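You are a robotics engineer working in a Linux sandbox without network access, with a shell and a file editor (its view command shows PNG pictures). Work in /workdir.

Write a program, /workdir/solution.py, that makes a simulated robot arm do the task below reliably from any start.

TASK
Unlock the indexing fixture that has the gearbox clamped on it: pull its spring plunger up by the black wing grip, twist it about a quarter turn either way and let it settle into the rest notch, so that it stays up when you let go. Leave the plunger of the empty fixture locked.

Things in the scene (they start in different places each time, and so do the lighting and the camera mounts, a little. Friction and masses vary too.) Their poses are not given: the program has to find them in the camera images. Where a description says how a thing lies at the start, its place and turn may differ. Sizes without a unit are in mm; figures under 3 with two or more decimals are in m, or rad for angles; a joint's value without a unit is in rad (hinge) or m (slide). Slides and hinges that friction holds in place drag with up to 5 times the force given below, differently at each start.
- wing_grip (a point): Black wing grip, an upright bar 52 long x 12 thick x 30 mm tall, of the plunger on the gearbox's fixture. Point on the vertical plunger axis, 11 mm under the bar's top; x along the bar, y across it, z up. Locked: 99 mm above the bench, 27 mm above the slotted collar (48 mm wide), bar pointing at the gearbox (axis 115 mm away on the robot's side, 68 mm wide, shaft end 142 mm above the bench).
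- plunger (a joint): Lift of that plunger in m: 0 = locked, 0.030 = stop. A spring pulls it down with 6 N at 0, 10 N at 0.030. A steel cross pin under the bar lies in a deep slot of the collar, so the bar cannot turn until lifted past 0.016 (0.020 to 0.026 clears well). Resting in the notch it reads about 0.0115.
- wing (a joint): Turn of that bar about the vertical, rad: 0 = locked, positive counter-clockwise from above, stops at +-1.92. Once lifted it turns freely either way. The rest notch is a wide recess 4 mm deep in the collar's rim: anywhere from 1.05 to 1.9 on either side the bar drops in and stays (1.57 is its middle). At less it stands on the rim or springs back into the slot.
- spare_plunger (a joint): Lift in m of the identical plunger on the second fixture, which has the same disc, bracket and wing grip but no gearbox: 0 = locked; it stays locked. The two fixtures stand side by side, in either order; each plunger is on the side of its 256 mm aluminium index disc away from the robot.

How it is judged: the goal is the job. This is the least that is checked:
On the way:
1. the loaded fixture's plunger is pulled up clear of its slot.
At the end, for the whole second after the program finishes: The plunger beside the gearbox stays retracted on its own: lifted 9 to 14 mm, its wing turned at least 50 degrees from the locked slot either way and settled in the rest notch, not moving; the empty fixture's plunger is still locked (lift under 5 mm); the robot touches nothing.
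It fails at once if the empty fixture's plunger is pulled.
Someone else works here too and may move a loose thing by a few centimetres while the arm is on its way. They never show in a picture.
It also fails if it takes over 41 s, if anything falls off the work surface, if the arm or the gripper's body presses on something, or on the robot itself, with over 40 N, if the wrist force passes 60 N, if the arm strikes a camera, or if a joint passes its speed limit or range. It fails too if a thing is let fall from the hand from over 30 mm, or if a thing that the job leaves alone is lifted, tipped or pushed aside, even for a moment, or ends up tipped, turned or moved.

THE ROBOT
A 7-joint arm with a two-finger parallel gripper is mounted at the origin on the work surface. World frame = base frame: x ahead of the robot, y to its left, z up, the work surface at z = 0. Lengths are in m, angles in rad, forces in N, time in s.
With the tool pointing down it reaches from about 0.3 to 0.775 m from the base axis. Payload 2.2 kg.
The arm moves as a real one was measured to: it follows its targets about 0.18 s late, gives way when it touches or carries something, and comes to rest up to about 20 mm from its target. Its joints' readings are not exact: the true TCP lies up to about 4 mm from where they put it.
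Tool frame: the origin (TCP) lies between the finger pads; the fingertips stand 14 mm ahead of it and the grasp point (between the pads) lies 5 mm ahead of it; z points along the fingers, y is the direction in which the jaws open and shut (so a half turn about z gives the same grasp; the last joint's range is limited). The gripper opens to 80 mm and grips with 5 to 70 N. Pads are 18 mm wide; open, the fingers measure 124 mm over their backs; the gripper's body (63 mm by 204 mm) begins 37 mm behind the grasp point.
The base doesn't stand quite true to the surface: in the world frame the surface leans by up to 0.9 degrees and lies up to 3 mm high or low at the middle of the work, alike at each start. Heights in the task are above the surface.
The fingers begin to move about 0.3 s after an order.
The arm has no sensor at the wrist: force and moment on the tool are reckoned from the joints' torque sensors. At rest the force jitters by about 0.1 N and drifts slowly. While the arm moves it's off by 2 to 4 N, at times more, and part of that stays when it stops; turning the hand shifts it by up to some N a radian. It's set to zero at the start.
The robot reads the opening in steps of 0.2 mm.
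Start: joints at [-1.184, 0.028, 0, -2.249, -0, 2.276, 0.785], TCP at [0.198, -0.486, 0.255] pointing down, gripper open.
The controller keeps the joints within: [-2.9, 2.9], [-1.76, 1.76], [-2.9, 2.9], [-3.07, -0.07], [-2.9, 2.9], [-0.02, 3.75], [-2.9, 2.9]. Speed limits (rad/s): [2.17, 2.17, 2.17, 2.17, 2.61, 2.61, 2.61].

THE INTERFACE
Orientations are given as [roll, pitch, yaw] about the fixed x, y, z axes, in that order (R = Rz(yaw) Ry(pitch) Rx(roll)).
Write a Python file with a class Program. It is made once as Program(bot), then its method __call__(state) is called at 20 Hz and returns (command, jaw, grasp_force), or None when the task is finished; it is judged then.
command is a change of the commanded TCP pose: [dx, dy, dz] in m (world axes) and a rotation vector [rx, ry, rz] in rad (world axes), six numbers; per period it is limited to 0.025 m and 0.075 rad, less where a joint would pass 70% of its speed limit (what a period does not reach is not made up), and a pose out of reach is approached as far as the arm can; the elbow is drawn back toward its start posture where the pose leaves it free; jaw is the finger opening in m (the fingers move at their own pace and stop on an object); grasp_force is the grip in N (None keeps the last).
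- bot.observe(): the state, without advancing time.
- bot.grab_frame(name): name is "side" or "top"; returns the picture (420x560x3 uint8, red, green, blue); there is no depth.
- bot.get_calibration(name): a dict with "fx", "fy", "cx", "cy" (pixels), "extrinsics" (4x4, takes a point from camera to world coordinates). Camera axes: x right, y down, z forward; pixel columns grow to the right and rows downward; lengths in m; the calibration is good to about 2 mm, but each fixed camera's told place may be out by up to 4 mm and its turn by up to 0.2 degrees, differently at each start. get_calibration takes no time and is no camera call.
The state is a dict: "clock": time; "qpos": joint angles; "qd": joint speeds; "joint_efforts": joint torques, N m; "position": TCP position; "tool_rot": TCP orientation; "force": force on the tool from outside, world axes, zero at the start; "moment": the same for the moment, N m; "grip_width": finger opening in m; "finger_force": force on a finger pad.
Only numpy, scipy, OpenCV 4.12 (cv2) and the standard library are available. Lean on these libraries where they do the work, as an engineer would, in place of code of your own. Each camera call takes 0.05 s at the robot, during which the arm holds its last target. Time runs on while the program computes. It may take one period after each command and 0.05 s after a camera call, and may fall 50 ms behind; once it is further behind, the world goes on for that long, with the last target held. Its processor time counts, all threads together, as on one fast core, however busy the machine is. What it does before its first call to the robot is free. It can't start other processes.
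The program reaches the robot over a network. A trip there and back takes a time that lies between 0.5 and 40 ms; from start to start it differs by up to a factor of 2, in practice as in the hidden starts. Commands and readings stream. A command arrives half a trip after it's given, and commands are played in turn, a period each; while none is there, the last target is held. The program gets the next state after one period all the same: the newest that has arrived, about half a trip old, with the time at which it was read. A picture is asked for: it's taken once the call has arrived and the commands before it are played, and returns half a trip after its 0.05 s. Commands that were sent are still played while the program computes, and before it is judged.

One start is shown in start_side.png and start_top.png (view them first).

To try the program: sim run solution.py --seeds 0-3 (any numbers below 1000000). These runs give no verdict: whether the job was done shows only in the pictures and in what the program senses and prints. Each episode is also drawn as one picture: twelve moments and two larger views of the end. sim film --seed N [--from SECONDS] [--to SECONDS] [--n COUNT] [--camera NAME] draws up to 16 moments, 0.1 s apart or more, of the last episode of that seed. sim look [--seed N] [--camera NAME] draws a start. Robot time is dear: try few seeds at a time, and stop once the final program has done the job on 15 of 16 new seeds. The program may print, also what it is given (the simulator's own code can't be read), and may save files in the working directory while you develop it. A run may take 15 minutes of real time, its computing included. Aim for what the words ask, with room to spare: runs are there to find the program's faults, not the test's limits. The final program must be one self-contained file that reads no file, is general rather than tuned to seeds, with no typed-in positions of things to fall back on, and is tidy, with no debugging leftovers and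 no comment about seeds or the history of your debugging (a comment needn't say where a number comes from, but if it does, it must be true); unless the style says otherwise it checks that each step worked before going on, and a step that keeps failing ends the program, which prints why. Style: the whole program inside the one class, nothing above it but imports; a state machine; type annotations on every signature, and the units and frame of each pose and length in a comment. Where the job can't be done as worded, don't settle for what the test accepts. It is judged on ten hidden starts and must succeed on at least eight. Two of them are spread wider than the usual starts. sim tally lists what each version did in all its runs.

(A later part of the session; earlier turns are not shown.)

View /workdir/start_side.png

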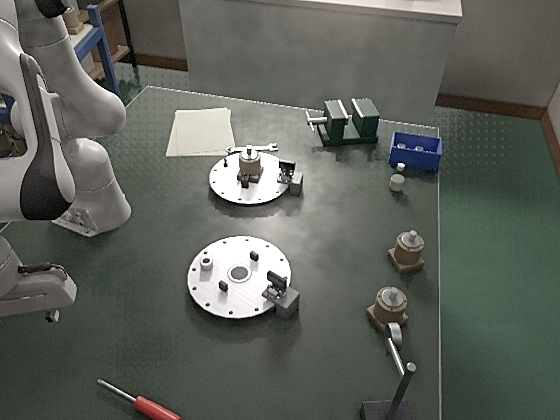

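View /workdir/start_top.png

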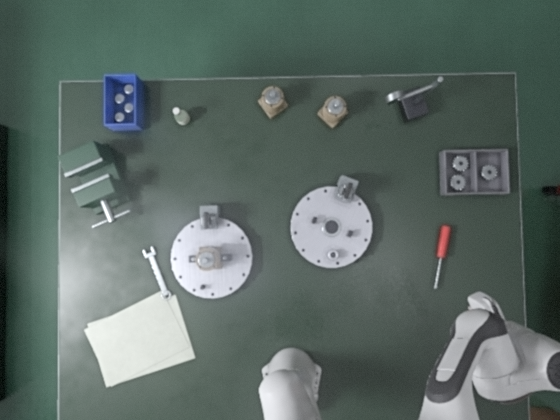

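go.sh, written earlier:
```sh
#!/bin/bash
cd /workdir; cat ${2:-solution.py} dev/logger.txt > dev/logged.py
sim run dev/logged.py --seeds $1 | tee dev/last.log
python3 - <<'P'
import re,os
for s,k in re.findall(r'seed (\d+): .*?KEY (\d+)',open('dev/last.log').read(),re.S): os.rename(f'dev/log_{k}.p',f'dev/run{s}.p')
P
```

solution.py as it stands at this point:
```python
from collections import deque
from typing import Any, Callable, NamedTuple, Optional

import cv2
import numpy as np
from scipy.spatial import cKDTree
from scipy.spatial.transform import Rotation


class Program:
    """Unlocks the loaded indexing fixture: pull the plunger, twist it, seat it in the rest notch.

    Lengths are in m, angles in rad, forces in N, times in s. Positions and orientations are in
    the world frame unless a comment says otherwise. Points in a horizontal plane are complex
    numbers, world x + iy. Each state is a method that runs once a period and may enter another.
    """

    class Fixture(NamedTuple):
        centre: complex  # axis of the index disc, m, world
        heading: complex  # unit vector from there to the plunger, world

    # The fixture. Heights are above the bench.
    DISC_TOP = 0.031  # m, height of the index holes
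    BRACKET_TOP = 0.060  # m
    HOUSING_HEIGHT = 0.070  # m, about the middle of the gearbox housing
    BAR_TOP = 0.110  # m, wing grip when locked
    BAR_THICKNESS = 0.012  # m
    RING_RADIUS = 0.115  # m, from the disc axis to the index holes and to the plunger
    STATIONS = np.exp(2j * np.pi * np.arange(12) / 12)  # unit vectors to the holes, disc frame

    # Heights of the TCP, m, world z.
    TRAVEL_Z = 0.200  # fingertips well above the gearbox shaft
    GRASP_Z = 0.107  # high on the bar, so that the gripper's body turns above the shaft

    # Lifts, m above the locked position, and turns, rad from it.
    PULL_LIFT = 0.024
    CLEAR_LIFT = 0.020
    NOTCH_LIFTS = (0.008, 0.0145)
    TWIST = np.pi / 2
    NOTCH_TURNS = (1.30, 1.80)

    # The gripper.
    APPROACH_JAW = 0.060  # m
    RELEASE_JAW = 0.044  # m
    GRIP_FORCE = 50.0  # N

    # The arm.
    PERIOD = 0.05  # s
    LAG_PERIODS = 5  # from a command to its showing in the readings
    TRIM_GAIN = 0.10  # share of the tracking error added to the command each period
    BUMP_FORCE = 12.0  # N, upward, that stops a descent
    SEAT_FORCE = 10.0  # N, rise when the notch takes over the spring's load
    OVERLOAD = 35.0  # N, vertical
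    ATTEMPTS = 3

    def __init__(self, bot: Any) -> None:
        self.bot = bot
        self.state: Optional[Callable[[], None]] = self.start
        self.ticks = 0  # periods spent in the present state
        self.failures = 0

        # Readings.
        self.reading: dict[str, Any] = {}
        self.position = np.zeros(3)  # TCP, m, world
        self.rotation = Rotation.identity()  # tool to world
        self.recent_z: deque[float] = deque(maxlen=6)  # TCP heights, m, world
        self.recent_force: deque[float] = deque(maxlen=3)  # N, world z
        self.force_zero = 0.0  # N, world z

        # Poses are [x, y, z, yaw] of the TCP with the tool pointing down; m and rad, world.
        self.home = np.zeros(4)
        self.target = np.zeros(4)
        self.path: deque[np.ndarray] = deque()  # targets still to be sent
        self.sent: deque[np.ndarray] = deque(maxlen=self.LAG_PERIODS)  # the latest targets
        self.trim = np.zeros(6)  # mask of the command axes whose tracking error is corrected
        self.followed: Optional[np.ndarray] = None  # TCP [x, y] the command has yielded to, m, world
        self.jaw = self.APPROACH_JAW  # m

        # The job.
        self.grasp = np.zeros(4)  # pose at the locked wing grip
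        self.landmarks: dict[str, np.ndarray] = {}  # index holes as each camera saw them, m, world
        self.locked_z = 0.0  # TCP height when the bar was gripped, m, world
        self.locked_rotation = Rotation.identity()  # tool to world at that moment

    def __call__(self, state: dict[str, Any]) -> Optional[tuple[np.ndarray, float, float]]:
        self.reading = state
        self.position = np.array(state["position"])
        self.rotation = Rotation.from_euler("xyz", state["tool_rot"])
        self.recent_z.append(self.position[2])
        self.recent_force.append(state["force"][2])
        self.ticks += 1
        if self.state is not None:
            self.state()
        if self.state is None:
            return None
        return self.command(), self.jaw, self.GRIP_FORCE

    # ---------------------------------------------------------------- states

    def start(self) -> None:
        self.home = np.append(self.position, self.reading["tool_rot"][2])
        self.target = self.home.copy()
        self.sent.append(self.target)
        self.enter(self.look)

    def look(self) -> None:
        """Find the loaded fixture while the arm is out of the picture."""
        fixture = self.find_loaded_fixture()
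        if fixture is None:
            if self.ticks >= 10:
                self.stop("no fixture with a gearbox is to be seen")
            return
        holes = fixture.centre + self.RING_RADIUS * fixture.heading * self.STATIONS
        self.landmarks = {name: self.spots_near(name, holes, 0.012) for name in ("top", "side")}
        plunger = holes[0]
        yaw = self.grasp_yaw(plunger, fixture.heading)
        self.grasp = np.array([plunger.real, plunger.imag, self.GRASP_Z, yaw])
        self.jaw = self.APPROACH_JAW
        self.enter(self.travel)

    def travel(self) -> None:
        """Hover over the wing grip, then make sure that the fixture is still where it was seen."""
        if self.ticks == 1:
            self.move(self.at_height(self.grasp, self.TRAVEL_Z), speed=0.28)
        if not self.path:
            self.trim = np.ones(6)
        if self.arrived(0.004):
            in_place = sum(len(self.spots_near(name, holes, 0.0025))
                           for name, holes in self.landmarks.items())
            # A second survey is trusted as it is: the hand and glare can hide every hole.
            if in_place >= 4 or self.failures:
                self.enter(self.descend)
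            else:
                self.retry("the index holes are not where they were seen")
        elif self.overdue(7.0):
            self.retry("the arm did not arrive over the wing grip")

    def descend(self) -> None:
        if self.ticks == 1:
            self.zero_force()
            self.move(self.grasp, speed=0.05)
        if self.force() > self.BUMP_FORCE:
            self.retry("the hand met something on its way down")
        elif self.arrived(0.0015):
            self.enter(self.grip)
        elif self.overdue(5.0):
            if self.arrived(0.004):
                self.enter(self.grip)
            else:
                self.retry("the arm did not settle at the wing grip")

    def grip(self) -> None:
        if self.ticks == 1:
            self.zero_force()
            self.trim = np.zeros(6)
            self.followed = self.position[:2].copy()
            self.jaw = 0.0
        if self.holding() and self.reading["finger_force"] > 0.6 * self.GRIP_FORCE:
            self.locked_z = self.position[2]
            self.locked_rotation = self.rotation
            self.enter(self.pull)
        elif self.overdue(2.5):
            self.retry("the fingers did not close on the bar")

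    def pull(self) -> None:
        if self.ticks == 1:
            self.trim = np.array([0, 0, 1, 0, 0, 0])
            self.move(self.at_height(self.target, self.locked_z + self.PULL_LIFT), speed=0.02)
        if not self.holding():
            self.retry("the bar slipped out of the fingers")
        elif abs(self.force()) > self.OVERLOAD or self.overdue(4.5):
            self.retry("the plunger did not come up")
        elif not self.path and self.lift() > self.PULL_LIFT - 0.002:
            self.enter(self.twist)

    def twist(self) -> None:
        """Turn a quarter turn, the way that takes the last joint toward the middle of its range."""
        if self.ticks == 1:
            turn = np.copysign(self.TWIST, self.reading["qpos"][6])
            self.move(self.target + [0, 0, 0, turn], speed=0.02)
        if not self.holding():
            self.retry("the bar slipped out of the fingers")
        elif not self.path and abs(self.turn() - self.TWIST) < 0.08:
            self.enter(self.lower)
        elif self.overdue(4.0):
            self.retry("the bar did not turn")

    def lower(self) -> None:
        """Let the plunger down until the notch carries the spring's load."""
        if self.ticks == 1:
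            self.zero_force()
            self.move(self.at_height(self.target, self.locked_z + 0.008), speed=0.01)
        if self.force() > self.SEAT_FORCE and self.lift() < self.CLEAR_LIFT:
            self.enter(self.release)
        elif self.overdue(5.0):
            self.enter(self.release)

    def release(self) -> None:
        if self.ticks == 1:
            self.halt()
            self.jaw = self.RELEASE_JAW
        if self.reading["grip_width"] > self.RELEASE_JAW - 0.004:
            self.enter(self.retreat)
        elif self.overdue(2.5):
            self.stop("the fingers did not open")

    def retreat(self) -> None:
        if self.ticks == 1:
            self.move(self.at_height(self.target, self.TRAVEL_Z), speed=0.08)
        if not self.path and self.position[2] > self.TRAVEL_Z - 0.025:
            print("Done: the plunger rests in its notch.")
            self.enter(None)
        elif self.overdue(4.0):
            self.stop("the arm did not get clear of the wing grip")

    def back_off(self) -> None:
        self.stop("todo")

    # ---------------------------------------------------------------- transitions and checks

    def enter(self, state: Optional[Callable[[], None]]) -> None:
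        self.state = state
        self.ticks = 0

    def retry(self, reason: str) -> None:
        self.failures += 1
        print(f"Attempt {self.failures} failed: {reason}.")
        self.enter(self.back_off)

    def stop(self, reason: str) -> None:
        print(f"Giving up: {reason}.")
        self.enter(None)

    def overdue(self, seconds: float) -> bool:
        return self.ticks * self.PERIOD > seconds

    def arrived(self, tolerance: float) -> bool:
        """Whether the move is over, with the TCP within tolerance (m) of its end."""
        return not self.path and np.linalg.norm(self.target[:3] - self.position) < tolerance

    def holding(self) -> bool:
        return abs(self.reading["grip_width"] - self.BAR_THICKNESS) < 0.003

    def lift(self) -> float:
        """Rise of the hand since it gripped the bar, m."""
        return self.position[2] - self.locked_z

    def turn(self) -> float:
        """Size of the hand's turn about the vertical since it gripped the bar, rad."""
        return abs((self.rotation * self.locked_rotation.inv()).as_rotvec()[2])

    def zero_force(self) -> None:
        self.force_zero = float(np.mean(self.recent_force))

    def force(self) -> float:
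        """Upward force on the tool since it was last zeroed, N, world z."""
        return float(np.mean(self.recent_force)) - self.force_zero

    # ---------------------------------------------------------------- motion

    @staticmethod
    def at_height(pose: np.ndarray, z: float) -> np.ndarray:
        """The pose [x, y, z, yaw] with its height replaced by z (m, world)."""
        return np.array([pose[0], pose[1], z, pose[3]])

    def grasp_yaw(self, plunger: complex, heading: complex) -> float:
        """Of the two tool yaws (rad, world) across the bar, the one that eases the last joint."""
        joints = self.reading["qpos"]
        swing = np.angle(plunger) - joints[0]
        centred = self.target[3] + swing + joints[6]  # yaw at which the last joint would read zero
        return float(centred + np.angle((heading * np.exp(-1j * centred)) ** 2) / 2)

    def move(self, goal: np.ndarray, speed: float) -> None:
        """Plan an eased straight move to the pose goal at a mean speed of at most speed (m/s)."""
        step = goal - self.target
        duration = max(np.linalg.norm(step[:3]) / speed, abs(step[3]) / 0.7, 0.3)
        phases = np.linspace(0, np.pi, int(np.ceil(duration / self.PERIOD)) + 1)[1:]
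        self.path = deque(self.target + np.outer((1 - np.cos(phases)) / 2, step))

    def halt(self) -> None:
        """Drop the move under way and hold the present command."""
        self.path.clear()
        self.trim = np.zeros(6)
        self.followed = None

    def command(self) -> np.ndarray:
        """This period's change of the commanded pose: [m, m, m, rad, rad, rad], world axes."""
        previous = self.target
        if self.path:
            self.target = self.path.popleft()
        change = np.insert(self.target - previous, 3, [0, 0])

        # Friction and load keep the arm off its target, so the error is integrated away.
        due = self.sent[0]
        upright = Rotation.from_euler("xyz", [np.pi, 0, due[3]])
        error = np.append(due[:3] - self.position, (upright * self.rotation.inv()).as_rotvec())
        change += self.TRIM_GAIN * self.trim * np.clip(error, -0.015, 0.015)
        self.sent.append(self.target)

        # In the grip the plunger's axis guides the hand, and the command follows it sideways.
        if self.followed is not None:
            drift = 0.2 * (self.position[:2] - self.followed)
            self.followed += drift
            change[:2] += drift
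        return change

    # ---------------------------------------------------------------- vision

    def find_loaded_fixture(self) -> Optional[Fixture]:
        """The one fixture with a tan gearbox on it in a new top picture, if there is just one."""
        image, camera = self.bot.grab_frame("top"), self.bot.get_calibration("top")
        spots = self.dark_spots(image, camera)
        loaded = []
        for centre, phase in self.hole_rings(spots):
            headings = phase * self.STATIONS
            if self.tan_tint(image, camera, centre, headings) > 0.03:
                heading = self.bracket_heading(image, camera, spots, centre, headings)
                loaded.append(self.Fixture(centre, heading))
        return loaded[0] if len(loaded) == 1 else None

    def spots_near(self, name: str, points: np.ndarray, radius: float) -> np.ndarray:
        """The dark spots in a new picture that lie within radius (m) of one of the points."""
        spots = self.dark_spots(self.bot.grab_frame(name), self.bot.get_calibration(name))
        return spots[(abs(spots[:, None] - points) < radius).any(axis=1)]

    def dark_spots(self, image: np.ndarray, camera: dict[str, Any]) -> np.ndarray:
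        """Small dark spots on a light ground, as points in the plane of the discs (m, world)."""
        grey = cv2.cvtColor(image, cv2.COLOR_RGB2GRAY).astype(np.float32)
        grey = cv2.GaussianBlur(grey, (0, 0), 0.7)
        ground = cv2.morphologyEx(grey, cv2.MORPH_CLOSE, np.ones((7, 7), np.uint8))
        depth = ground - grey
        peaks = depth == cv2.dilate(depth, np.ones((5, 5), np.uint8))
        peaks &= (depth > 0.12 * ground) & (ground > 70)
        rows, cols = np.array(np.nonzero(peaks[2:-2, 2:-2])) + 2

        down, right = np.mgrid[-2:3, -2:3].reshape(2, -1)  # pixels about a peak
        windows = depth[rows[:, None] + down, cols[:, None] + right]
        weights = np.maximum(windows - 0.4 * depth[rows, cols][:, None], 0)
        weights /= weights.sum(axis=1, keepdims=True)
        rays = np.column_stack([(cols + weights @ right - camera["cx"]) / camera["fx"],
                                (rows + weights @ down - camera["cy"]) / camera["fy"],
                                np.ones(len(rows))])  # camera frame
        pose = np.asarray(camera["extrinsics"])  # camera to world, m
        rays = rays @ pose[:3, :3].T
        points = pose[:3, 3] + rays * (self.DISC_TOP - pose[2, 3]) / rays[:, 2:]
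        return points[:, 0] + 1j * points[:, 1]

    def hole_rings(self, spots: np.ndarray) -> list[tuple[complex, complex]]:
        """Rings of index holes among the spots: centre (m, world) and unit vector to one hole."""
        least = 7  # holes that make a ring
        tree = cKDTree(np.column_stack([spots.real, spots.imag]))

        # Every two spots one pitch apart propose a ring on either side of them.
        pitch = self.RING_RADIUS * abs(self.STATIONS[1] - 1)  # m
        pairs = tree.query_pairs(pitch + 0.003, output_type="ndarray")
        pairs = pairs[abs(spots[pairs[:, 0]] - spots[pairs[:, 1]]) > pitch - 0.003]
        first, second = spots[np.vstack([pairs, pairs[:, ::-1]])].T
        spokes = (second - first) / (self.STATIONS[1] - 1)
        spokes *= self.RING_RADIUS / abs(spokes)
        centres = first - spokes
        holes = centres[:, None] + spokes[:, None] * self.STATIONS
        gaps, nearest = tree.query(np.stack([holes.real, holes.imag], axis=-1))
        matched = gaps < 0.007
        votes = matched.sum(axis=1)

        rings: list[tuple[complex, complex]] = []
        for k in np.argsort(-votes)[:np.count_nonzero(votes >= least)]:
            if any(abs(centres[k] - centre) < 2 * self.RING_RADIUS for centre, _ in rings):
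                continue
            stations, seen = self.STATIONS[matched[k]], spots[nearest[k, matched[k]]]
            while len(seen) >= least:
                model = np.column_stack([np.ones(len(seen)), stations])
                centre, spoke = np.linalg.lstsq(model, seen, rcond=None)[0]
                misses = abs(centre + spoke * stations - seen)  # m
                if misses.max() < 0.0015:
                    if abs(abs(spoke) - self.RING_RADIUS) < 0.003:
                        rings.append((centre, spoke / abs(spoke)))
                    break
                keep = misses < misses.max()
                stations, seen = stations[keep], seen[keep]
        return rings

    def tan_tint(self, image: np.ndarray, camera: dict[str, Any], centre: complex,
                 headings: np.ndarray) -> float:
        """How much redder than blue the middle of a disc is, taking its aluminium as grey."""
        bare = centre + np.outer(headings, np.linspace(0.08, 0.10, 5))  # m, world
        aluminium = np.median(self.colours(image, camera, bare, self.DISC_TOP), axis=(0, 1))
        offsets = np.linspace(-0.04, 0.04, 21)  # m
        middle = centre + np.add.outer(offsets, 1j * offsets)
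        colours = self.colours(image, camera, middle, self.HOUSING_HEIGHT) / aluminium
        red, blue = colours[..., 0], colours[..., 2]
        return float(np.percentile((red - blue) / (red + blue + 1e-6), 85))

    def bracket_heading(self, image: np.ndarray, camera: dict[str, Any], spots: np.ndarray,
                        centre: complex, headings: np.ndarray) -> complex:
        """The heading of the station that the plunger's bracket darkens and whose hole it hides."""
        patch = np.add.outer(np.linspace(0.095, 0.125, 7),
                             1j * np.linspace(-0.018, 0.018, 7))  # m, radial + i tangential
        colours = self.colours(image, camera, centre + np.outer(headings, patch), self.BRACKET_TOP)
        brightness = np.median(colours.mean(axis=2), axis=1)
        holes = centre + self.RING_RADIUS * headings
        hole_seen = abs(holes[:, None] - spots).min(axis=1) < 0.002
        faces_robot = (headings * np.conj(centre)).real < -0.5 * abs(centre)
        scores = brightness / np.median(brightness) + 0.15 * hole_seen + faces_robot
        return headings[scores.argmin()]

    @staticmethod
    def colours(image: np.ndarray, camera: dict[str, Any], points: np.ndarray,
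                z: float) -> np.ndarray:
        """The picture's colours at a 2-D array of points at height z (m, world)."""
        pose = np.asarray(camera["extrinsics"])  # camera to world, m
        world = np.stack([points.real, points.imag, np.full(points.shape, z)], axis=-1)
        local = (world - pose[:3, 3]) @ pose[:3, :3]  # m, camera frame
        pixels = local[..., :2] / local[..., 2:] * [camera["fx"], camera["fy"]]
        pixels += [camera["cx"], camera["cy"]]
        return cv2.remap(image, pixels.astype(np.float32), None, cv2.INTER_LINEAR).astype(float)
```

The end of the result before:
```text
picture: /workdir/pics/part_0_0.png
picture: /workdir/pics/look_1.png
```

```bash
cd /workdir; cat solution.py > dev/touch.py; cat >> dev/touch.py <<'E'

_B=Program
class Program(_B):
    def look(s):
        im,c=s.bot.grab_frame('top'),s.bot.get_calibration('top');sp=s.dark_spots(im,c);s.todo=[]
        for ce,ph in sorted(s.hole_rings(sp),key=lambda r:r[0].imag):
            h=s.bracket_heading(im,c,sp,ce,ph*s.STATIONS);p=ce+.115*h
            s.todo.append(np.array([p.real,p.imag,.2,np.angle(h)]))
        s.jaw=0.;s.enter(s.go)
    def go(s):
        if s.ticks==1:
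            if not s.todo: return s.enter(None)
            s.trim=np.zeros(6);s.move(s.todo.pop(0),.3)
        if not s.path: s.trim=np.ones(6);s.enter(s.near)
    def near(s):
        if s.ticks==1:s.move(s.at_height(s.target,.14),.06)
        if s.arrived(.003):s.enter(s.touch)
    def touch(s):
        if s.ticks==1:s.zero_force();s.move(s.at_height(s.target,.105),.015)
        if s.force()>6 or s.ticks>80:
            print('touch',np.round(s.position,4),'tip z',round(s.position[2]-.014,4),round(s.force(),1));s.enter(s.up)
    def up(s):
        if s.ticks==1:s.halt();s.move(s.at_height(s.target,.21),.12)
        if not s.path:s.enter(s.go)
E
sim run dev/touch.py --seeds 4; sim run dev/touch.py --seeds 7
```

```bash
cd /workdir; python3 - <<'E'
import pickle,numpy as np
L,P,g=pickle.load(open('dev/run0.p','rb'))
for i,l in enumerate(L):
    if l['name']=='twist' and i%4==0: print(round(l['clock'],2),np.round(np.angle(np.exp(1j*(L[i-5]['target'][3]-l['tool_rot'][2]))),3),np.round(l['qpos'][6],2),round((l['cmd'][2]+L[0]['position'][2]-g[2])*1e3,1),round((l['position'][2]-g[2])*1e3,1))
E
python3 -c "
import cv2;print(cv2.imread('/workdir/pics/look_1.png').shape)"
```

```text
seed 4: ran (11.87 s)
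  peaks (forces smoothed over 0.04 s; joint_speed as a share of its limit): {'wrist_N': 8.26, 'joint_speed': 0.42}
  printed:
    touch [ 0.6227 -0.3375  0.1211] tip z 0.1071 6.0
    touch [0.7057 0.0367 0.1205] tip z 0.1065 6.1
seed 4 drawn, picture: /workdir/pics/film_17_4.png
1 run
seed 7: ran (12.47 s)
  peaks (forces smoothed over 0.04 s; joint_speed as a share of its limit): {'wrist_N': 10.51, 'joint_speed': 0.32}
  printed:
    touch [ 0.6476 -0.1037  0.121 ] tip z 0.107 7.9
    touch [0.5358 0.37   0.1228] tip z 0.1088 6.3
seed 7 drawn, picture: /workdir/pics/film_18_7.png
1 run
```

```text
13.03 0.002 -1.41 50.4 22.2
13.22 0.002 -1.41 50.8 22.9
13.43 -0.022 -1.4 51.0 23.2
13.62 -0.029 -1.31 51.2 23.4
13.82 -0.031 -1.16 51.2 23.8
14.03 -0.032 -0.98 51.0 24.2
14.22 -0.034 -0.78 50.7 24.8
14.43 -0.036 -0.57 50.0 25.6
14.62 -0.039 -0.38 49.1 26.4
14.82 -0.042 -0.2 47.8 27.1
15.03 -0.045 -0.07 46.4 27.4
15.22 -0.047 0.02 44.9 27.4
(420, 560, 3)
```

```bash
cd /workdir; python3 - <<'E'
s=open('solution.py').read()
a=s.index('    # Heights of the TCP'); b=s.index('    # ---------------------------------------------------------------- vision')
new='''    # Heights of the TCP, m, world z.
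    TRAVEL_Z = 0.200  # fingertips well above the gearbox shaft
    GRASP_Z = 0.105  # high on the bar, so that the gripper's body turns above the shaft

    # The plunger's motion, from the locked position.
    PULL_LIFT = 0.023  # m, clear of the slot and short of the stop
    NOTCH_LIFTS = (0.008, 0.0145)  # m, between which it rests in the notch and not on the rim
    TWIST = np.pi / 2  # rad, to the middle of the notch

    # The gripper.
    OPEN_JAW = 0.060  # m
    GRIP_FORCE = 50.0  # N

    # Changes of the vertical force, N.
    BUMP_FORCE = 12.0  # the open hand has met something
    SPRING_FORCE = 3.0  # the hand carries the spring
    SEAT_FORCE = 9.0  # the collar has taken the spring's load over
    OVERLOAD = 28.0

    # The arm.
    PERIOD = 0.05  # s
    LAG_PERIODS = 5  # from a command to its showing in the readings
    TURN_SPEED = 0.7  # rad/s, mean
    TRIM_GAIN = 0.10  # share of the tracking error added to the command each period
    TRIM_NONE = np.zeros(6)  # masks over the command's axes
    TRIM_HEIGHT = np.array([0, 0, 1, 0, 0, 0])
    TRIM_ALL = np.ones(6)

    ATTEMPTS = 3

    def __init__(self, bot: Any) -> None:
        self.bot = bot
        self.state: Optional[Callable[[], None]] = self.start
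        self.after_retreat: Optional[Callable[[], None]] = None
        self.ticks = 0  # periods spent in the present state
        self.failures = 0

        # Readings.
        self.reading: dict[str, Any] = {}
        self.position = np.zeros(3)  # TCP, m, world
        self.rotation = Rotation.identity()  # tool to world
        self.recent_z: deque[float] = deque(maxlen=6)  # TCP heights, m, world
        self.recent_force: deque[float] = deque(maxlen=3)  # N, world z
        self.force_zero = 0.0  # N, world z

        # Poses are [x, y, z, yaw] of the TCP with the tool pointing down; m and rad, world.
        self.home = np.zeros(4)  # the start pose, clear of the top camera's view of the work
        self.target = np.zeros(4)
        self.path: deque[np.ndarray] = deque()  # targets still to be sent
        self.sent: deque[np.ndarray] = deque(maxlen=self.LAG_PERIODS)  # the latest targets
        self.trim = self.TRIM_NONE  # axes whose tracking error is corrected
        self.followed: Optional[np.ndarray] = None  # TCP [x, y] last yielded to, m, world
        self.jaw = self.OPEN_JAW  # m

        # The job.
        self.grasp = np.zeros(4)  # pose at the locked wing grip
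        self.landmarks: dict[str, np.ndarray] = {}  # index holes by camera, m, world
        self.locked_z = 0.0  # TCP height when the bar was gripped, m, world
        self.twisted_yaw = 0.0  # tool yaw with the bar over the notch, rad, world

    def __call__(self, state: dict[str, Any]) -> Optional[tuple[np.ndarray, float, float]]:
        self.reading = state
        self.position = np.array(state["position"])
        self.rotation = Rotation.from_euler("xyz", state["tool_rot"])
        self.recent_z.append(self.position[2])
        self.recent_force.append(state["force"][2])
        self.ticks += 1
        if self.state is not None:
            self.state()
        if self.state is None:
            return None
        return self.command(), self.jaw, self.GRIP_FORCE

    # ---------------------------------------------------------------- states

    def start(self) -> None:
        self.home = np.append(self.position, self.reading["tool_rot"][2])
        self.target = self.home.copy()
        self.sent.append(self.target)
        self.enter(self.look)

    def look(self) -> None:
        """Find the loaded fixture while the arm is out of the way."""
        fixture = self.find_loaded_fixture()
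        if fixture is None:
            if self.ticks >= 10:
                self.stop("the top camera does not show exactly one fixture with a gearbox")
            return
        holes = fixture.centre + self.RING_RADIUS * fixture.heading * self.STATIONS  # m, world
        self.landmarks = {name: self.spots_near(name, holes, 0.012) for name in ("top", "side")}
        plunger = holes[0]
        yaw = self.grasp_yaw(plunger, fixture.heading)
        self.grasp = np.array([plunger.real, plunger.imag, self.GRASP_Z, yaw])
        self.enter(self.travel)

    def travel(self) -> None:
        """Hover over the wing grip, then make sure that the fixture is still where it was seen."""
        if self.ticks == 1:
            self.move(self.at_height(self.grasp, self.TRAVEL_Z), speed=0.28)
        if not self.path:
            self.trim = self.TRIM_ALL
        if self.arrived(0.005):
            in_place = sum(len(self.spots_near(name, holes, 0.0025))
                           for name, holes in self.landmarks.items())
            # The arm and glare can hide the holes, so a second survey is trusted without them.
            if in_place >= 4 or self.failures:
                self.enter(self.descend)
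            else:
                self.retry("the index holes are not where they were seen", self.withdraw)
        elif self.overdue(8.0):
            self.retry("the arm did not arrive over the wing grip", self.withdraw)

    def descend(self) -> None:
        if self.ticks == 1:
            self.zero_force()
            self.move(self.grasp, speed=0.045)
        if self.force() > self.BUMP_FORCE:
            self.retry("the hand met something on its way down", self.release)
        elif self.arrived(0.004 if self.overdue(3.5) else 0.002):
            self.enter(self.grip)
        elif self.overdue(6.0):
            self.retry("the arm did not settle at the wing grip", self.release)

    def grip(self) -> None:
        if self.ticks == 1:
            self.zero_force()
            self.trim = self.TRIM_NONE
            self.jaw = 0.0
            self.followed = self.position[:2].copy()
        if self.holding() and self.reading["finger_force"] > 0.6 * self.GRIP_FORCE:
            self.locked_z = self.position[2]
            # The twist takes the last joint toward the middle of its range.
            self.twisted_yaw = self.grasp[3] + np.copysign(self.TWIST, self.reading["qpos"][6])
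            self.enter(self.pull)
        elif self.overdue(2.0):
            self.retry("the fingers did not close on the bar", self.release)

    def pull(self) -> None:
        """Lift the cross pin out of its slot, a little higher on each further attempt."""
        lift = self.PULL_LIFT + 0.002 * self.failures  # m
        if self.ticks == 1:
            self.trim = self.TRIM_HEIGHT
            goal = self.at_height(self.target, self.locked_z + lift)
            goal[3] -= self.yaw_error(goal[3])  # gives up the strain of a blocked twist
            self.move(goal, speed=0.02)
        if not self.holding():
            self.retry("the bar slipped out of the fingers", self.release)
        elif abs(self.force()) > self.OVERLOAD or self.overdue(5.0):
            self.retry("the plunger did not come up against its spring", self.release)
        elif not self.path and self.lift() > lift - 0.002 and self.force() < -self.SPRING_FORCE:
            self.enter(self.twist)

    def twist(self) -> None:
        if self.ticks == 1:
            self.move(np.append(self.target[:3], self.twisted_yaw), speed=0.02)
        if not self.holding():
            self.retry("the bar slipped out of the fingers", self.release)
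        elif abs(self.yaw_error(self.sent[0][3])) > 0.2 or self.overdue(4.5):
            self.retry("the bar did not turn", self.pull)
        elif not self.path and abs(self.yaw_error(self.twisted_yaw)) < 0.1:
            self.enter(self.lower)

    def lower(self) -> None:
        """Let the plunger down until it stops and the notch carries the spring's load."""
        low, high = self.NOTCH_LIFTS
        if self.ticks == 1:
            self.zero_force()
            self.move(self.at_height(self.target, self.locked_z + low - 0.002), speed=0.01)
        resting = self.force() > self.SEAT_FORCE and np.ptp(self.recent_z) < 0.0004
        if resting and low < self.lift() < high:
            print(f"The plunger rests in the notch, {1000 * self.lift():.1f} mm up.")
            self.after_retreat = None
            self.enter(self.release)
        elif self.force() > self.OVERLOAD or self.overdue(5.0):
            self.force_zero = self.recent_force[0] - self.force() + self.SEAT_FORCE
            self.retry(f"the plunger did not seat, at {1000 * self.lift():.1f} mm up", self.pull)

    def release(self) -> None:
        if self.ticks == 1:
            self.followed = None
            self.jaw = self.OPEN_JAW
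        if self.reading["grip_width"] > self.OPEN_JAW - 0.004:
            self.enter(self.retreat)
        elif self.overdue(2.5):
            self.stop("the fingers did not open")

    def retreat(self) -> None:
        if self.ticks == 1:
            self.move(self.at_height(self.target, self.TRAVEL_Z), speed=0.08)
        if not self.path and self.position[2] > self.TRAVEL_Z - 0.025:
            self.enter(self.after_retreat)
        elif self.overdue(4.0):
            self.stop("the arm did not get clear of the wing grip")

    def withdraw(self) -> None:
        """Clear the top camera's view for another look."""
        if self.ticks == 1:
            self.move(self.home, speed=0.35)
        if self.arrived(0.05):
            self.enter(self.look)
        elif self.overdue(7.0):
            self.stop("the arm did not get out of the camera's view")

    # ---------------------------------------------------------------- transitions and checks

    def enter(self, state: Optional[Callable[[], None]]) -> None:
        self.state = state
        self.ticks = 0

    def retry(self, reason: str, state: Callable[[], None]) -> None:
        """Halt and recover by way of state; after too many failures, let go and end instead."""
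        self.path.clear()
        self.trim = self.TRIM_NONE
        self.failures += 1
        if self.failures < self.ATTEMPTS:
            print(f"Trying again: {reason}.")
            self.after_retreat = self.withdraw
            self.enter(state)
        else:
            print(f"Giving up: {reason}.")
            self.after_retreat = None
            self.enter(self.release)

    def stop(self, reason: str) -> None:
        print(f"Giving up: {reason}.")
        self.enter(None)

    def overdue(self, seconds: float) -> bool:
        return self.ticks * self.PERIOD > seconds

    def arrived(self, tolerance: float) -> bool:
        """Whether the move is over, with the TCP within tolerance (m) of its end."""
        return not self.path and np.linalg.norm(self.target[:3] - self.position) < tolerance

    def holding(self) -> bool:
        return abs(self.reading["grip_width"] - self.BAR_THICKNESS) < 0.003

    def lift(self) -> float:
        """Rise of the hand since it gripped the bar, m, world z."""
        return self.position[2] - self.locked_z

    def yaw_error(self, yaw: float) -> float:
        """The turn (rad, about world z) that would bring the tool to the given yaw."""
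        return float(np.angle(np.exp(1j * (yaw - self.reading["tool_rot"][2]))))

    def zero_force(self) -> None:
        self.force_zero = float(np.mean(self.recent_force))

    def force(self) -> float:
        """Upward force on the tool since it was last zeroed, N, world z."""
        return float(np.mean(self.recent_force)) - self.force_zero

    # ---------------------------------------------------------------- motion

    @staticmethod
    def at_height(pose: np.ndarray, z: float) -> np.ndarray:
        """The pose [x, y, z, yaw] with its height replaced by z (m, world)."""
        return np.array([pose[0], pose[1], z, pose[3]])

    def grasp_yaw(self, plunger: complex, heading: complex) -> float:
        """Of the two tool yaws (rad, world) across the bar, the one the wrist turns less for."""
        carried = self.target[3] + np.angle(plunger) - self.reading["qpos"][0]  # by the base alone
        return float(carried + np.angle((heading * np.exp(-1j * carried)) ** 2) / 2)

    def move(self, goal: np.ndarray, speed: float) -> None:
        """Plan an eased straight move to the pose goal at a mean speed of at most speed (m/s)."""
        step = goal - self.target
        duration = max(np.linalg.norm(step[:3]) / speed, abs(step[3]) / self.TURN_SPEED, 0.3)
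        phases = np.linspace(0, np.pi, int(np.ceil(duration / self.PERIOD)) + 1)[1:]
        self.path = deque(self.target + np.outer((1 - np.cos(phases)) / 2, step))

    def command(self) -> np.ndarray:
        """This period's change of the commanded pose: [m, m, m, rad, rad, rad], world axes."""
        previous = self.target
        if self.path:
            self.target = self.path.popleft()
        change = np.insert(self.target - previous, 3, [0, 0])

        # Friction and load keep the arm off its target, so the error is integrated away.
        due = self.sent[0]
        upright = Rotation.from_euler("xyz", [np.pi, 0, due[3]])
        error = np.append(due[:3] - self.position, (upright * self.rotation.inv()).as_rotvec())
        change += self.TRIM_GAIN * self.trim * np.clip(error, -0.015, 0.015)
        self.sent.append(self.target)

        # In the grip the plunger's axis guides the hand, and the command follows it sideways.
        if self.followed is not None:
            drift = 0.2 * (self.position[:2] - self.followed)  # m, world
            self.followed += drift
            change[:2] += drift
        return change

'''
s=s[:a]+new+s[b:]
s=s.replace('    BAR_TOP = 0.110  # m, wing grip when locked\n','')
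# one force zero per descent/grip; the seat is judged against the load carried before lowering
s=s.replace('''            self.zero_force()
            self.move(self.at_height(self.target, self.locked_z + low - 0.002), speed=0.01)
        resting = self.force() > self.SEAT_FORCE and np.ptp(self.recent_z) < 0.0004
''','''            self.carried_force = self.force()
            self.move(self.at_height(self.target, self.locked_z + low - 0.002), speed=0.01)
        relief = self.force() - self.carried_force  # N, world z
        resting = relief > self.SEAT_FORCE and np.ptp(self.recent_z) < 0.0004
''').replace('''        elif self.force() > self.OVERLOAD or self.overdue(5.0):
            self.force_zero = self.recent_force[0] - self.force() + self.SEAT_FORCE
''','''        elif relief > self.OVERLOAD or self.overdue(5.0):
''').replace('''        self.twisted_yaw = 0.0  # tool yaw with the bar over the notch, rad, world
''','''        self.twisted_yaw = 0.0  # tool yaw with the bar over the notch, rad, world
        self.carried_force = 0.0  # on the tool with the plunger held up, N, world z
''').replace('''        if self.ticks == 1:
            self.followed = None
            self.jaw = self.OPEN_JAW
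''','''        if self.ticks == 1:
            self.halt()
            self.followed = None
            self.jaw = self.OPEN_JAW
''').replace('''        self.path.clear()
        self.trim = self.TRIM_NONE
        self.failures += 1''','''        self.halt()
        self.failures += 1''').replace('''    def command(self)''','''    def halt(self) -> None:
        """Drop the move under way and stop correcting toward it."""
        self.path.clear()
        self.trim = self.TRIM_NONE

    def command(self)''')
open('solution.py','w').write(s)
l=open('dev/logger.txt').read().replace("s.turn()","abs(s.yaw_error(s.grasp[3]))")
open('dev/logger.txt','w').write(l)
E
mkdir -p dev/looks; for i in $(seq 101 140); do p=$(sim look --seed $i --camera top | sed 's/.*: //'); mv $p dev/looks/$i.png; done
cat > dev/vt.py <<'E'
import sys,glob,pickle,cv2,numpy as np
sys.path.insert(0,'/workdir')
from solution import Program
cal=pickle.load(open('dev/s002.pkl','rb'))['top_cal']
P=Program(None);tiles=[]
for f in sorted(glob.glob('dev/looks/*.png')):
    im=cv2.imread(f)[:,:,::-1].copy();best=[]
    for dz in (0,-.015,.015):   # the mount height is unknown for a bare picture
        c=dict(cal,extrinsics=cal['extrinsics'].copy());c['extrinsics'][2,3]+=dz
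        sp=P.dark_spots(im,c);R=P.hole_rings(sp)
        if len(R)>len(best):best=R;bc=c;bs=sp
    o=im[:,:,::-1].copy();txt=''
    for ce,ph in best:
        t=P.tan_tint(im,bc,ce,ph*P.STATIONS);h=P.bracket_heading(im,bc,bs,ce,ph*P.STATIONS);p=ce+.115*h
        n=(abs((ce+.115*ph*P.STATIONS)[:,None]-bs).min(1)<.002).sum()
        T=bc['extrinsics'];l=(np.array([p.real,p.imag,.11])-T[:3,3])@T[:3,:3];uv=l[:2]/l[2]*bc['fx']+[bc['cx'],bc['cy']]
        cv2.circle(o,tuple(uv.round().astype(int).tolist()),11,(0,0,255) if t>.03 else (255,128,0),1,cv2.LINE_AA)
        txt+=' | tan %.3f n %d r %.3f y %.2f head %.0f'%(t,n,abs(p),p.imag,np.degrees(np.angle(h)))
    print(f[-7:-4],len(best),txt);tiles.append(o[120:310,130:450])
cv2.imwrite('dev/t.png',np.vstack([np.hstack(tiles[i:i+5]) for i in range(0,40,5)]))
E
python3 dev/vt.py
```

View /workdir/dev/t.png

```text
101 2  | tan 0.000 n 11 r 0.730 y 0.05 head -15 | tan 0.083 n 1 r 0.707 y -0.27 head 3
102 2  | tan 0.003 n 11 r 0.553 y -0.33 head -22 | tan 0.074 n 11 r 0.565 y 0.00 head -44
103 2  | tan 0.097 n 3 r 0.585 y -0.29 head 3 | tan 0.003 n 11 r 0.643 y 0.06 head -13
104 2  | tan 0.077 n 11 r 0.588 y 0.12 head -17 | tan 0.000 n 1 r 0.672 y -0.23 head 6
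105 2  | tan -0.000 n 0 r 0.716 y -0.08 head 29 | tan 0.082 n 11 r 0.627 y 0.31 head 26
106 2  | tan 0.015 n 8 r 0.715 y 0.16 head -32 | tan 0.083 n 11 r 0.692 y -0.18 head -10
107 2  | tan 0.001 n 11 r 0.566 y -0.15 head 36 | tan 0.076 n 11 r 0.635 y 0.22 head 16
108 2  | tan 0.001 n 3 r 0.633 y -0.30 head 22 | tan 0.076 n 11 r 0.680 y 0.03 head -22
109 2  | tan 0.001 n 10 r 0.616 y 0.24 head -4 | tan 0.081 n 11 r 0.581 y -0.22 head -17
110 2  | tan 0.083 n 11 r 0.654 y -0.06 head 22 | tan 0.001 n 11 r 0.646 y 0.34 head 38
111 2  | tan 0.087 n 11 r 0.632 y 0.27 head 6 | tan 0.005 n 11 r 0.563 y -0.08 head 30
112 2  | tan 0.003 n 1 r 0.738 y -0.30 head -15 | tan 0.093 n 11 r 0.641 y 0.08 head -35
113 2  | tan 0.064 n 11 r 0.561 y 0.25 head 21 | tan -0.001 n 11 r 0.632 y -0.16 head -14
114 2  | tan 0.009 n 5 r 0.587 y 0.16 head -2 | tan 0.101 n 1 r 0.559 y -0.18 head 13
115 2  | tan 0.001 n 11 r 0.636 y 0.12 head -6 | tan 0.094 n 1 r 0.613 y -0.24 head 27
116 2  | tan 0.063 n 0 r 0.649 y 0.19 head 27 | tan 0.003 n 0 r 0.664 y -0.29 head -5
117 2  | tan 0.092 n 11 r 0.622 y 0.16 head -16 | tan 0.003 n 5 r 0.579 y -0.22 head -14
118 2  | tan 0.097 n 0 r 0.625 y -0.36 head -23 | tan 0.000 n 11 r 0.565 y 0.19 head 34
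119 2  | tan 0.071 n 11 r 0.588 y 0.06 head -34 | tan -0.000 n 0 r 0.640 y -0.38 head -44
120 2  | tan 0.000 n 11 r 0.732 y -0.16 head 7 | tan 0.083 n 11 r 0.657 y 0.24 head 30
121 2  | tan -0.000 n 9 r 0.616 y -0.27 head -24 | tan 0.076 n 10 r 0.672 y 0.11 head -9
122 2  | tan 0.001 n 11 r 0.665 y -0.35 head -42 | tan 0.058 n 11 r 0.630 y 0.03 head -31
123 2  | tan 0.096 n 11 r 0.686 y -0.28 head -19 | tan 0.003 n 11 r 0.637 y 0.08 head -12
124 2  | tan 0.002 n 12 r 0.599 y 0.19 head 25 | tan 0.092 n 2 r 0.680 y -0.16 head 38
125 2  | tan 0.003 n 8 r 0.556 y -0.21 head 8 | tan 0.076 n 11 r 0.675 y 0.02 head -47
126 2  | tan -0.000 n 12 r 0.580 y -0.26 head 26 | tan 0.079 n 10 r 0.608 y 0.18 head 29
127 2  | tan 0.000 n 11 r 0.575 y -0.14 head 14 | tan 0.071 n 10 r 0.649 y 0.24 head 22
128 2  | tan 0.002 n 11 r 0.696 y 0.32 head 42 | tan 0.087 n 11 r 0.707 y -0.12 head 7
129 2  | tan 0.093 n 7 r 0.655 y -0.23 head 26 | tan 0.000 n 11 r 0.625 y 0.05 head -17
130 2  | tan 0.000 n 11 r 0.688 y 0.06 head -22 | tan 0.096 n 11 r 0.637 y -0.31 head -30
131 2  | tan 0.000 n 4 r 0.721 y -0.19 head 8 | tan 0.085 n 11 r 0.728 y 0.12 head -26
132 2  | tan 0.092 n 4 r 0.697 y -0.17 head 40 | tan -0.000 n 11 r 0.593 y 0.22 head 44
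133 2  | tan 0.064 n 7 r 0.582 y 0.21 head 6 | tan 0.001 n 10 r 0.520 y -0.15 head 30
134 2  | tan 0.076 n 11 r 0.526 y -0.08 head 30 | tan 0.001 n 11 r 0.605 y 0.28 head 20
135 2  | tan 0.067 n 11 r 0.637 y 0.38 head 63 | tan -0.001 n 11 r 0.701 y -0.05 head 24
136 2  | tan 0.002 n 8 r 0.613 y -0.14 head -23 | tan 0.076 n 11 r 0.600 y 0.25 head -10
137 2  | tan 0.002 n 12 r 0.620 y -0.25 head 1 | tan 0.081 n 11 r 0.528 y 0.17 head 24
138 2  | tan 0.000 n 12 r 0.661 y -0.34 head -27 | tan 0.068 n 12 r 0.561 y 0.17 head 35
139 2  | tan 0.068 n 11 r 0.541 y 0.06 head -37 | tan -0.001 n 11 r 0.666 y -0.34 head -24
140 2  | tan 0.079 n 3 r 0.654 y 0.13 head -22 | tan 0.001 n 7 r 0.692 y -0.27 head -22
```

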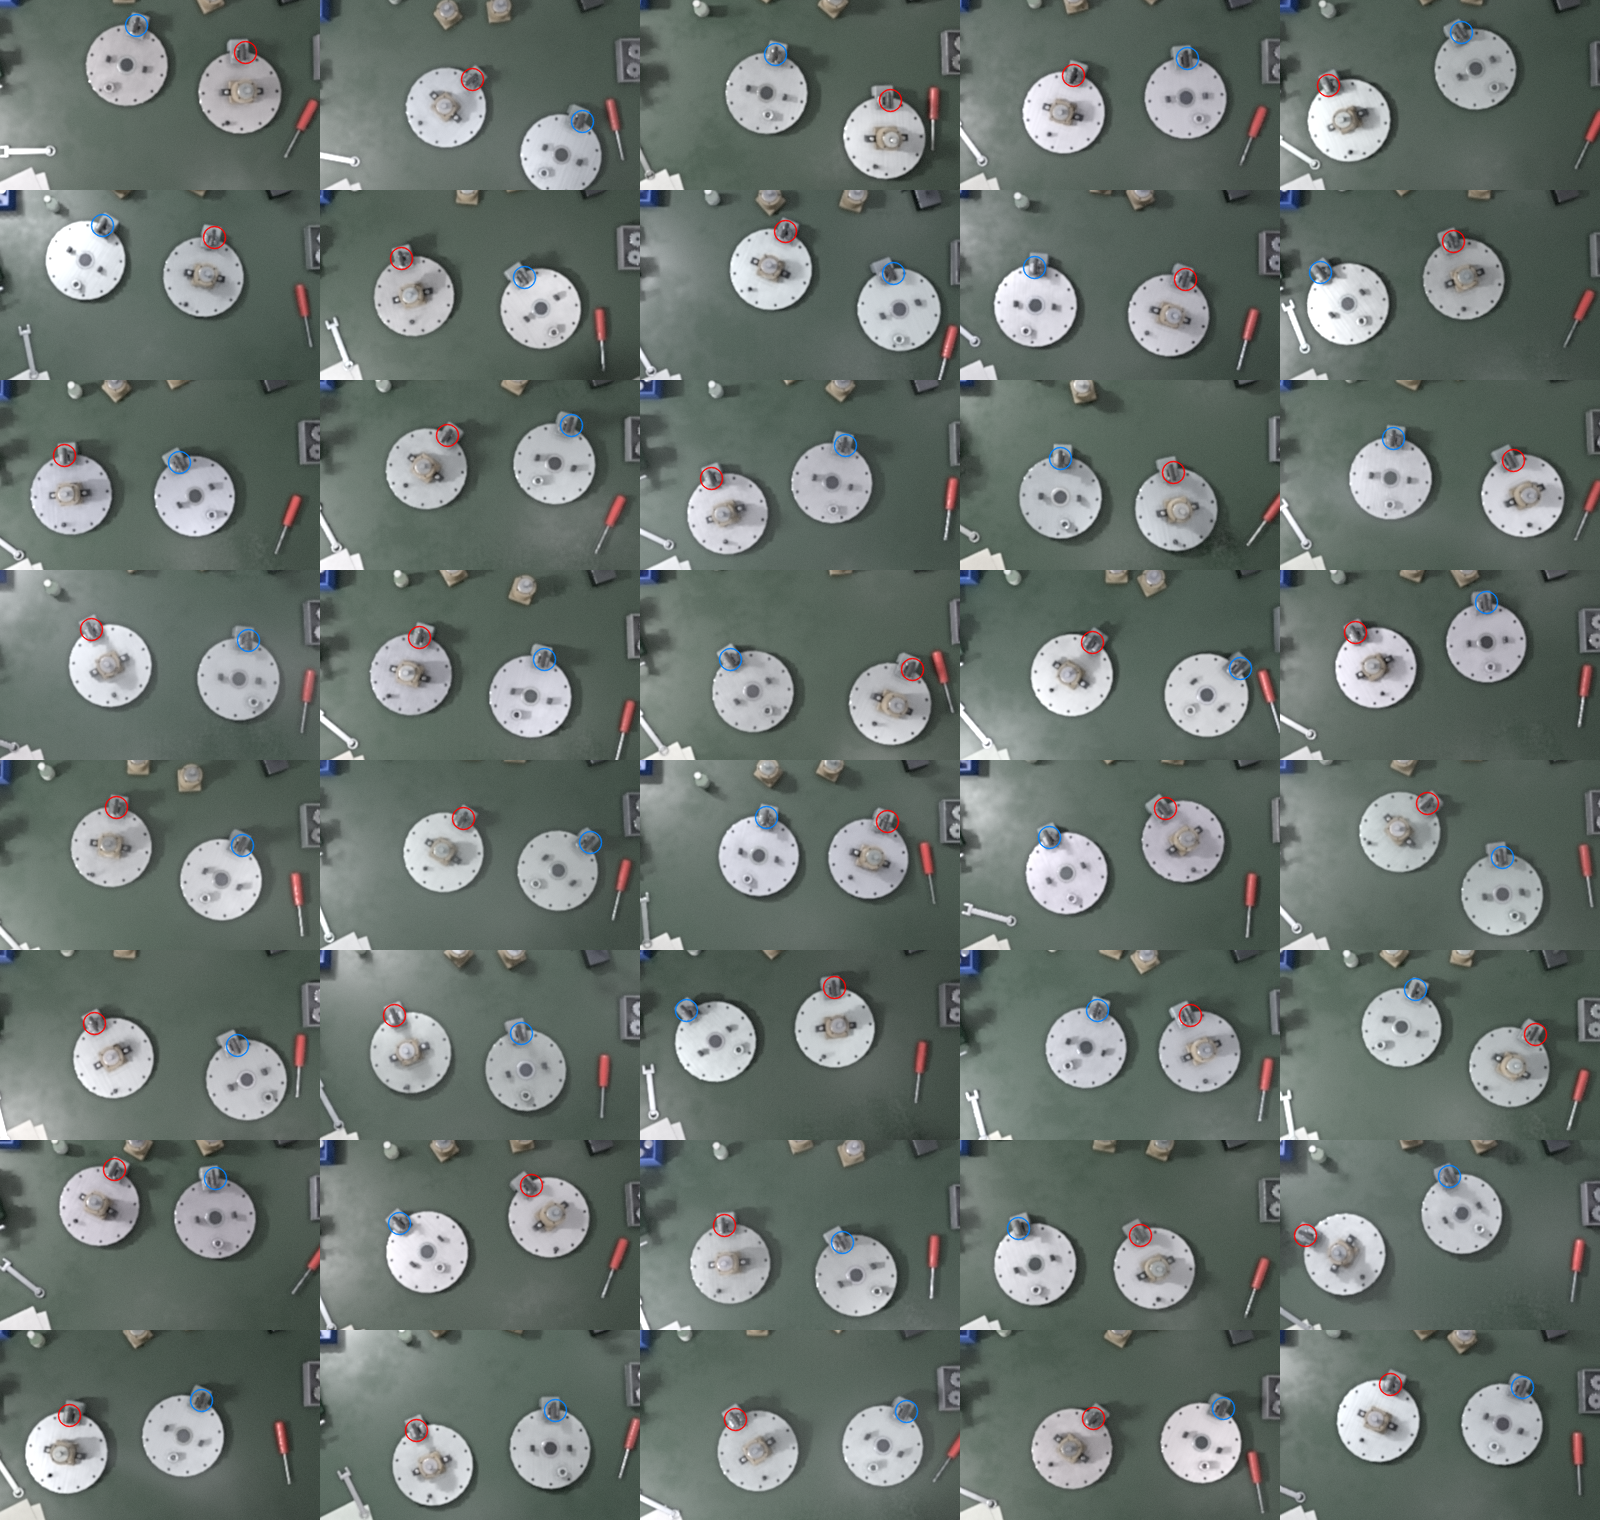

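```bash
cd /workdir; python3 - <<'E'
s=open('solution.py').read()
a=s.index('        """The one fixture with a tan'); b=s.index('    def spots_near')
s=s[:a]+'''        """The fixture with the tan gearbox in a new top picture, if one clearly stands out."""
        image, camera = self.bot.grab_frame("top"), self.bot.get_calibration("top")
        spots = self.dark_spots(image, camera)
        rings = self.hole_rings(spots)
        tints = [self.tan_tint(image, camera, *ring) for ring in rings]
        runner_up, best = sorted(tints + [0.0, 0.0])[-2:]
        if best - runner_up < 0.025:
            return None
        centre, headings = rings[tints.index(best)]
        return self.Fixture(centre, self.bracket_heading(image, camera, spots, centre, headings))

'''+s[b:]
s=s.replace('''list[tuple[complex, complex]]:
        """Rings of index holes among the spots: centre (m, world) and unit vector to one hole."""
        least = 7''','''list[tuple[complex, np.ndarray]]:
        """Rings of index holes among the spots: centre (m, world), unit vectors to the holes."""
        least = 6''').replace("rings: list[tuple[complex, complex]]","rings: list[tuple[complex, np.ndarray]]").replace("rings.append((centre, spoke / abs(spoke)))","rings.append((centre, spoke / abs(spoke) * self.STATIONS))")
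s=s.replace("the top camera does not show exactly one fixture with a gearbox","the top camera shows no fixture that clearly carries the gearbox")
open('solution.py','w').write(s)
v=open('dev/vt.py').read().replace('ph*P.STATIONS','ph');open('dev/vt.py','w').write(v)
E
python3 dev/vt.py | awk '{print $2}' | sort | uniq -c
python3 - <<'E'
import cv2,numpy as np,pickle,sys
from solution import Program
cal=pickle.load(open('dev/s002.pkl','rb'))['top_cal'];P=Program(None)
for n in (106,116,119):
    im=cv2.imread(f'dev/looks/{n}.png')[:,:,::-1].copy()
    g=cv2.GaussianBlur(cv2.cvtColor(im,cv2.COLOR_RGB2GRAY).astype(np.float32),(0,0),.7);gr=cv2.morphologyEx(g,cv2.MORPH_CLOSE,np.ones((7,7),np.uint8));d=cv2.dilate((gr-g)/gr,np.ones((3,3)))
    for c,h in P.hole_rings(P.dark_spots(im,cal)):
        print(n,np.round(np.sort(P.colours(d,cal,(c+.115*h)[None],.031)[0]),2))
E
dev/go.sh 1-4
```

```text
     40 2
106 [0.14 0.15 0.21 0.26 0.28 0.31 0.31 0.31 0.34 0.36 0.36 0.43]
106 [0.19 0.32 0.34 0.36 0.36 0.36 0.36 0.37 0.37 0.38 0.39 0.39]
116 [0.28 0.28 0.28 0.28 0.29 0.29 0.3  0.3  0.3  0.31 0.31 0.33]
116 [0.13 0.27 0.28 0.29 0.29 0.31 0.31 0.32 0.33 0.33 0.34 0.37]
119 [0.31 0.32 0.32 0.33 0.33 0.33 0.35 0.35 0.35 0.35 0.37 0.39]
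seed 1: ran (16.22 s)
  peaks (forces smoothed over 0.04 s; joint_speed as a share of its limit): {'wrist_N': 12.21, 'joint_speed': 0.39}
  printed:
    spots top 11; spots side 16; spots top 6; spots side 14; 
     3.39 travel done: lift 197.3 turn 0.02 F 0.3 w 59.9 
     5.81 descend done: lift 106.0 turn 0.00 F 2.9 w 59.9 
     6.71 grip done: lift 0.0 turn 0.00 F -2.7 w 11.8 
     8.76 pull done: lift 21.2 turn 0.00 F -11.8 w 11.8 
    11.06 twist done: lift 25.8 turn 1.49 F -13.5 w 11.8 The plunger rests in the notch, 11.7 mm up.
    
    12.76 lower done: lift 11.7 turn 1.54 F -2.1 w 11.8 
    13.61 release done: lift 11.2 turn 1.54 F -0.9 w 56.5 
    KEY 4398566 [ 0.648 -0.12   0.105  0.645]
seed 2: ran (16.37 s)
  peaks (forces smoothed over 0.04 s; joint_speed as a share of its limit): {'wrist_N': 11.66, 'joint_speed': 0.39}
  printed:
    spots top 12; spots side 7; spots top 6; spots side 7; 
     3.64 travel done: lift 197.1 turn 0.01 F 1.3 w 59.9 
     6.01 descend done: lift 106.5 turn 0.00 F 1.6 w 59.9 
     6.91 grip done: lift 0.0 turn 0.00 F 3.5 w 11.8 
     8.91 pull done: lift 21.2 turn 0.00 F -13.8 w 11.8 
    11.21 twist done: lift 26.1 turn 1.52 F -14.0 w 11.8 The plunger rests in the notch, 11.6 mm up.
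    
    12.91 lower done: lift 11.6 turn 1.57 F -2.1 w 11.8 
    13.76 release done: lift 11.2 turn 1.57 F -1.9 w 56.5 
    KEY 4495702 [ 0.581  0.214  0.105 -0.42 ]
seed 3: ran (15.83 s)
  peaks (forces smoothed over 0.04 s; joint_speed as a share of its limit): {'wrist_N': 12.45, 'joint_speed': 0.39}
  printed:
    spots top 12; spots side 13; spots top 4; spots side 13; 
     3.10 travel done: lift 196.9 turn 0.01 F -2.2 w 59.9 
     5.47 descend done: lift 106.7 turn 0.00 F 0.9 w 59.9 
     6.37 grip done: lift 0.0 turn 0.00 F -0.0 w 11.8 
     8.42 pull done: lift 21.2 turn 0.00 F -12.0 w 11.8 
    10.72 twist done: lift 26.7 turn 1.52 F -12.6 w 11.8 The plunger rests in the notch, 11.5 mm up.
    
    12.37 lower done: lift 11.5 turn 1.57 F -2.8 w 11.8 
    13.22 release done: lift 11.1 turn 1.57 F -1.1 w 56.5 
    KEY 4628480 [ 0.669 -0.094  0.105  0.459]
seed 4: ran (16.28 s)
  peaks (forces smoothed over 0.04 s; joint_speed as a share of its limit): {'wrist_N': 12.43, 'joint_speed': 0.4}
  printed:
    spots top 12; spots side 12; spots top 5; spots side 11; 
     3.41 travel done: lift 196.4 turn 0.01 F 1.2 w 59.9 
     5.79 descend done: lift 106.5 turn 0.00 F 0.3 w 59.9 
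     6.69 grip done: lift 0.0 turn 0.00 F 0.5 w 11.8 
     8.74 pull done: lift 21.2 turn 0.00 F -13.4 w 11.8 
    11.04 twist done: lift 27.2 turn 1.52 F -11.7 w 11.8 The plunger rests in the notch, 11.7 mm up.
    
    12.74 lower done: lift 11.7 turn 1.57 F -1.2 w 11.8 
    13.64 release done: lift 11.4 turn 1.57 F 0.8 w 58.6 
    KEY 4405552 [ 0.703  0.037  0.105 -0.752]
seed 1 drawn, picture: /workdir/pics/film_22_1.png
seed 2 drawn, picture: /workdir/pics/film_22_2.png
seed 3 drawn, picture: /workdir/pics/film_22_3.png
seed 4 drawn, picture: /workdir/pics/film_22_4.png
4 run
```

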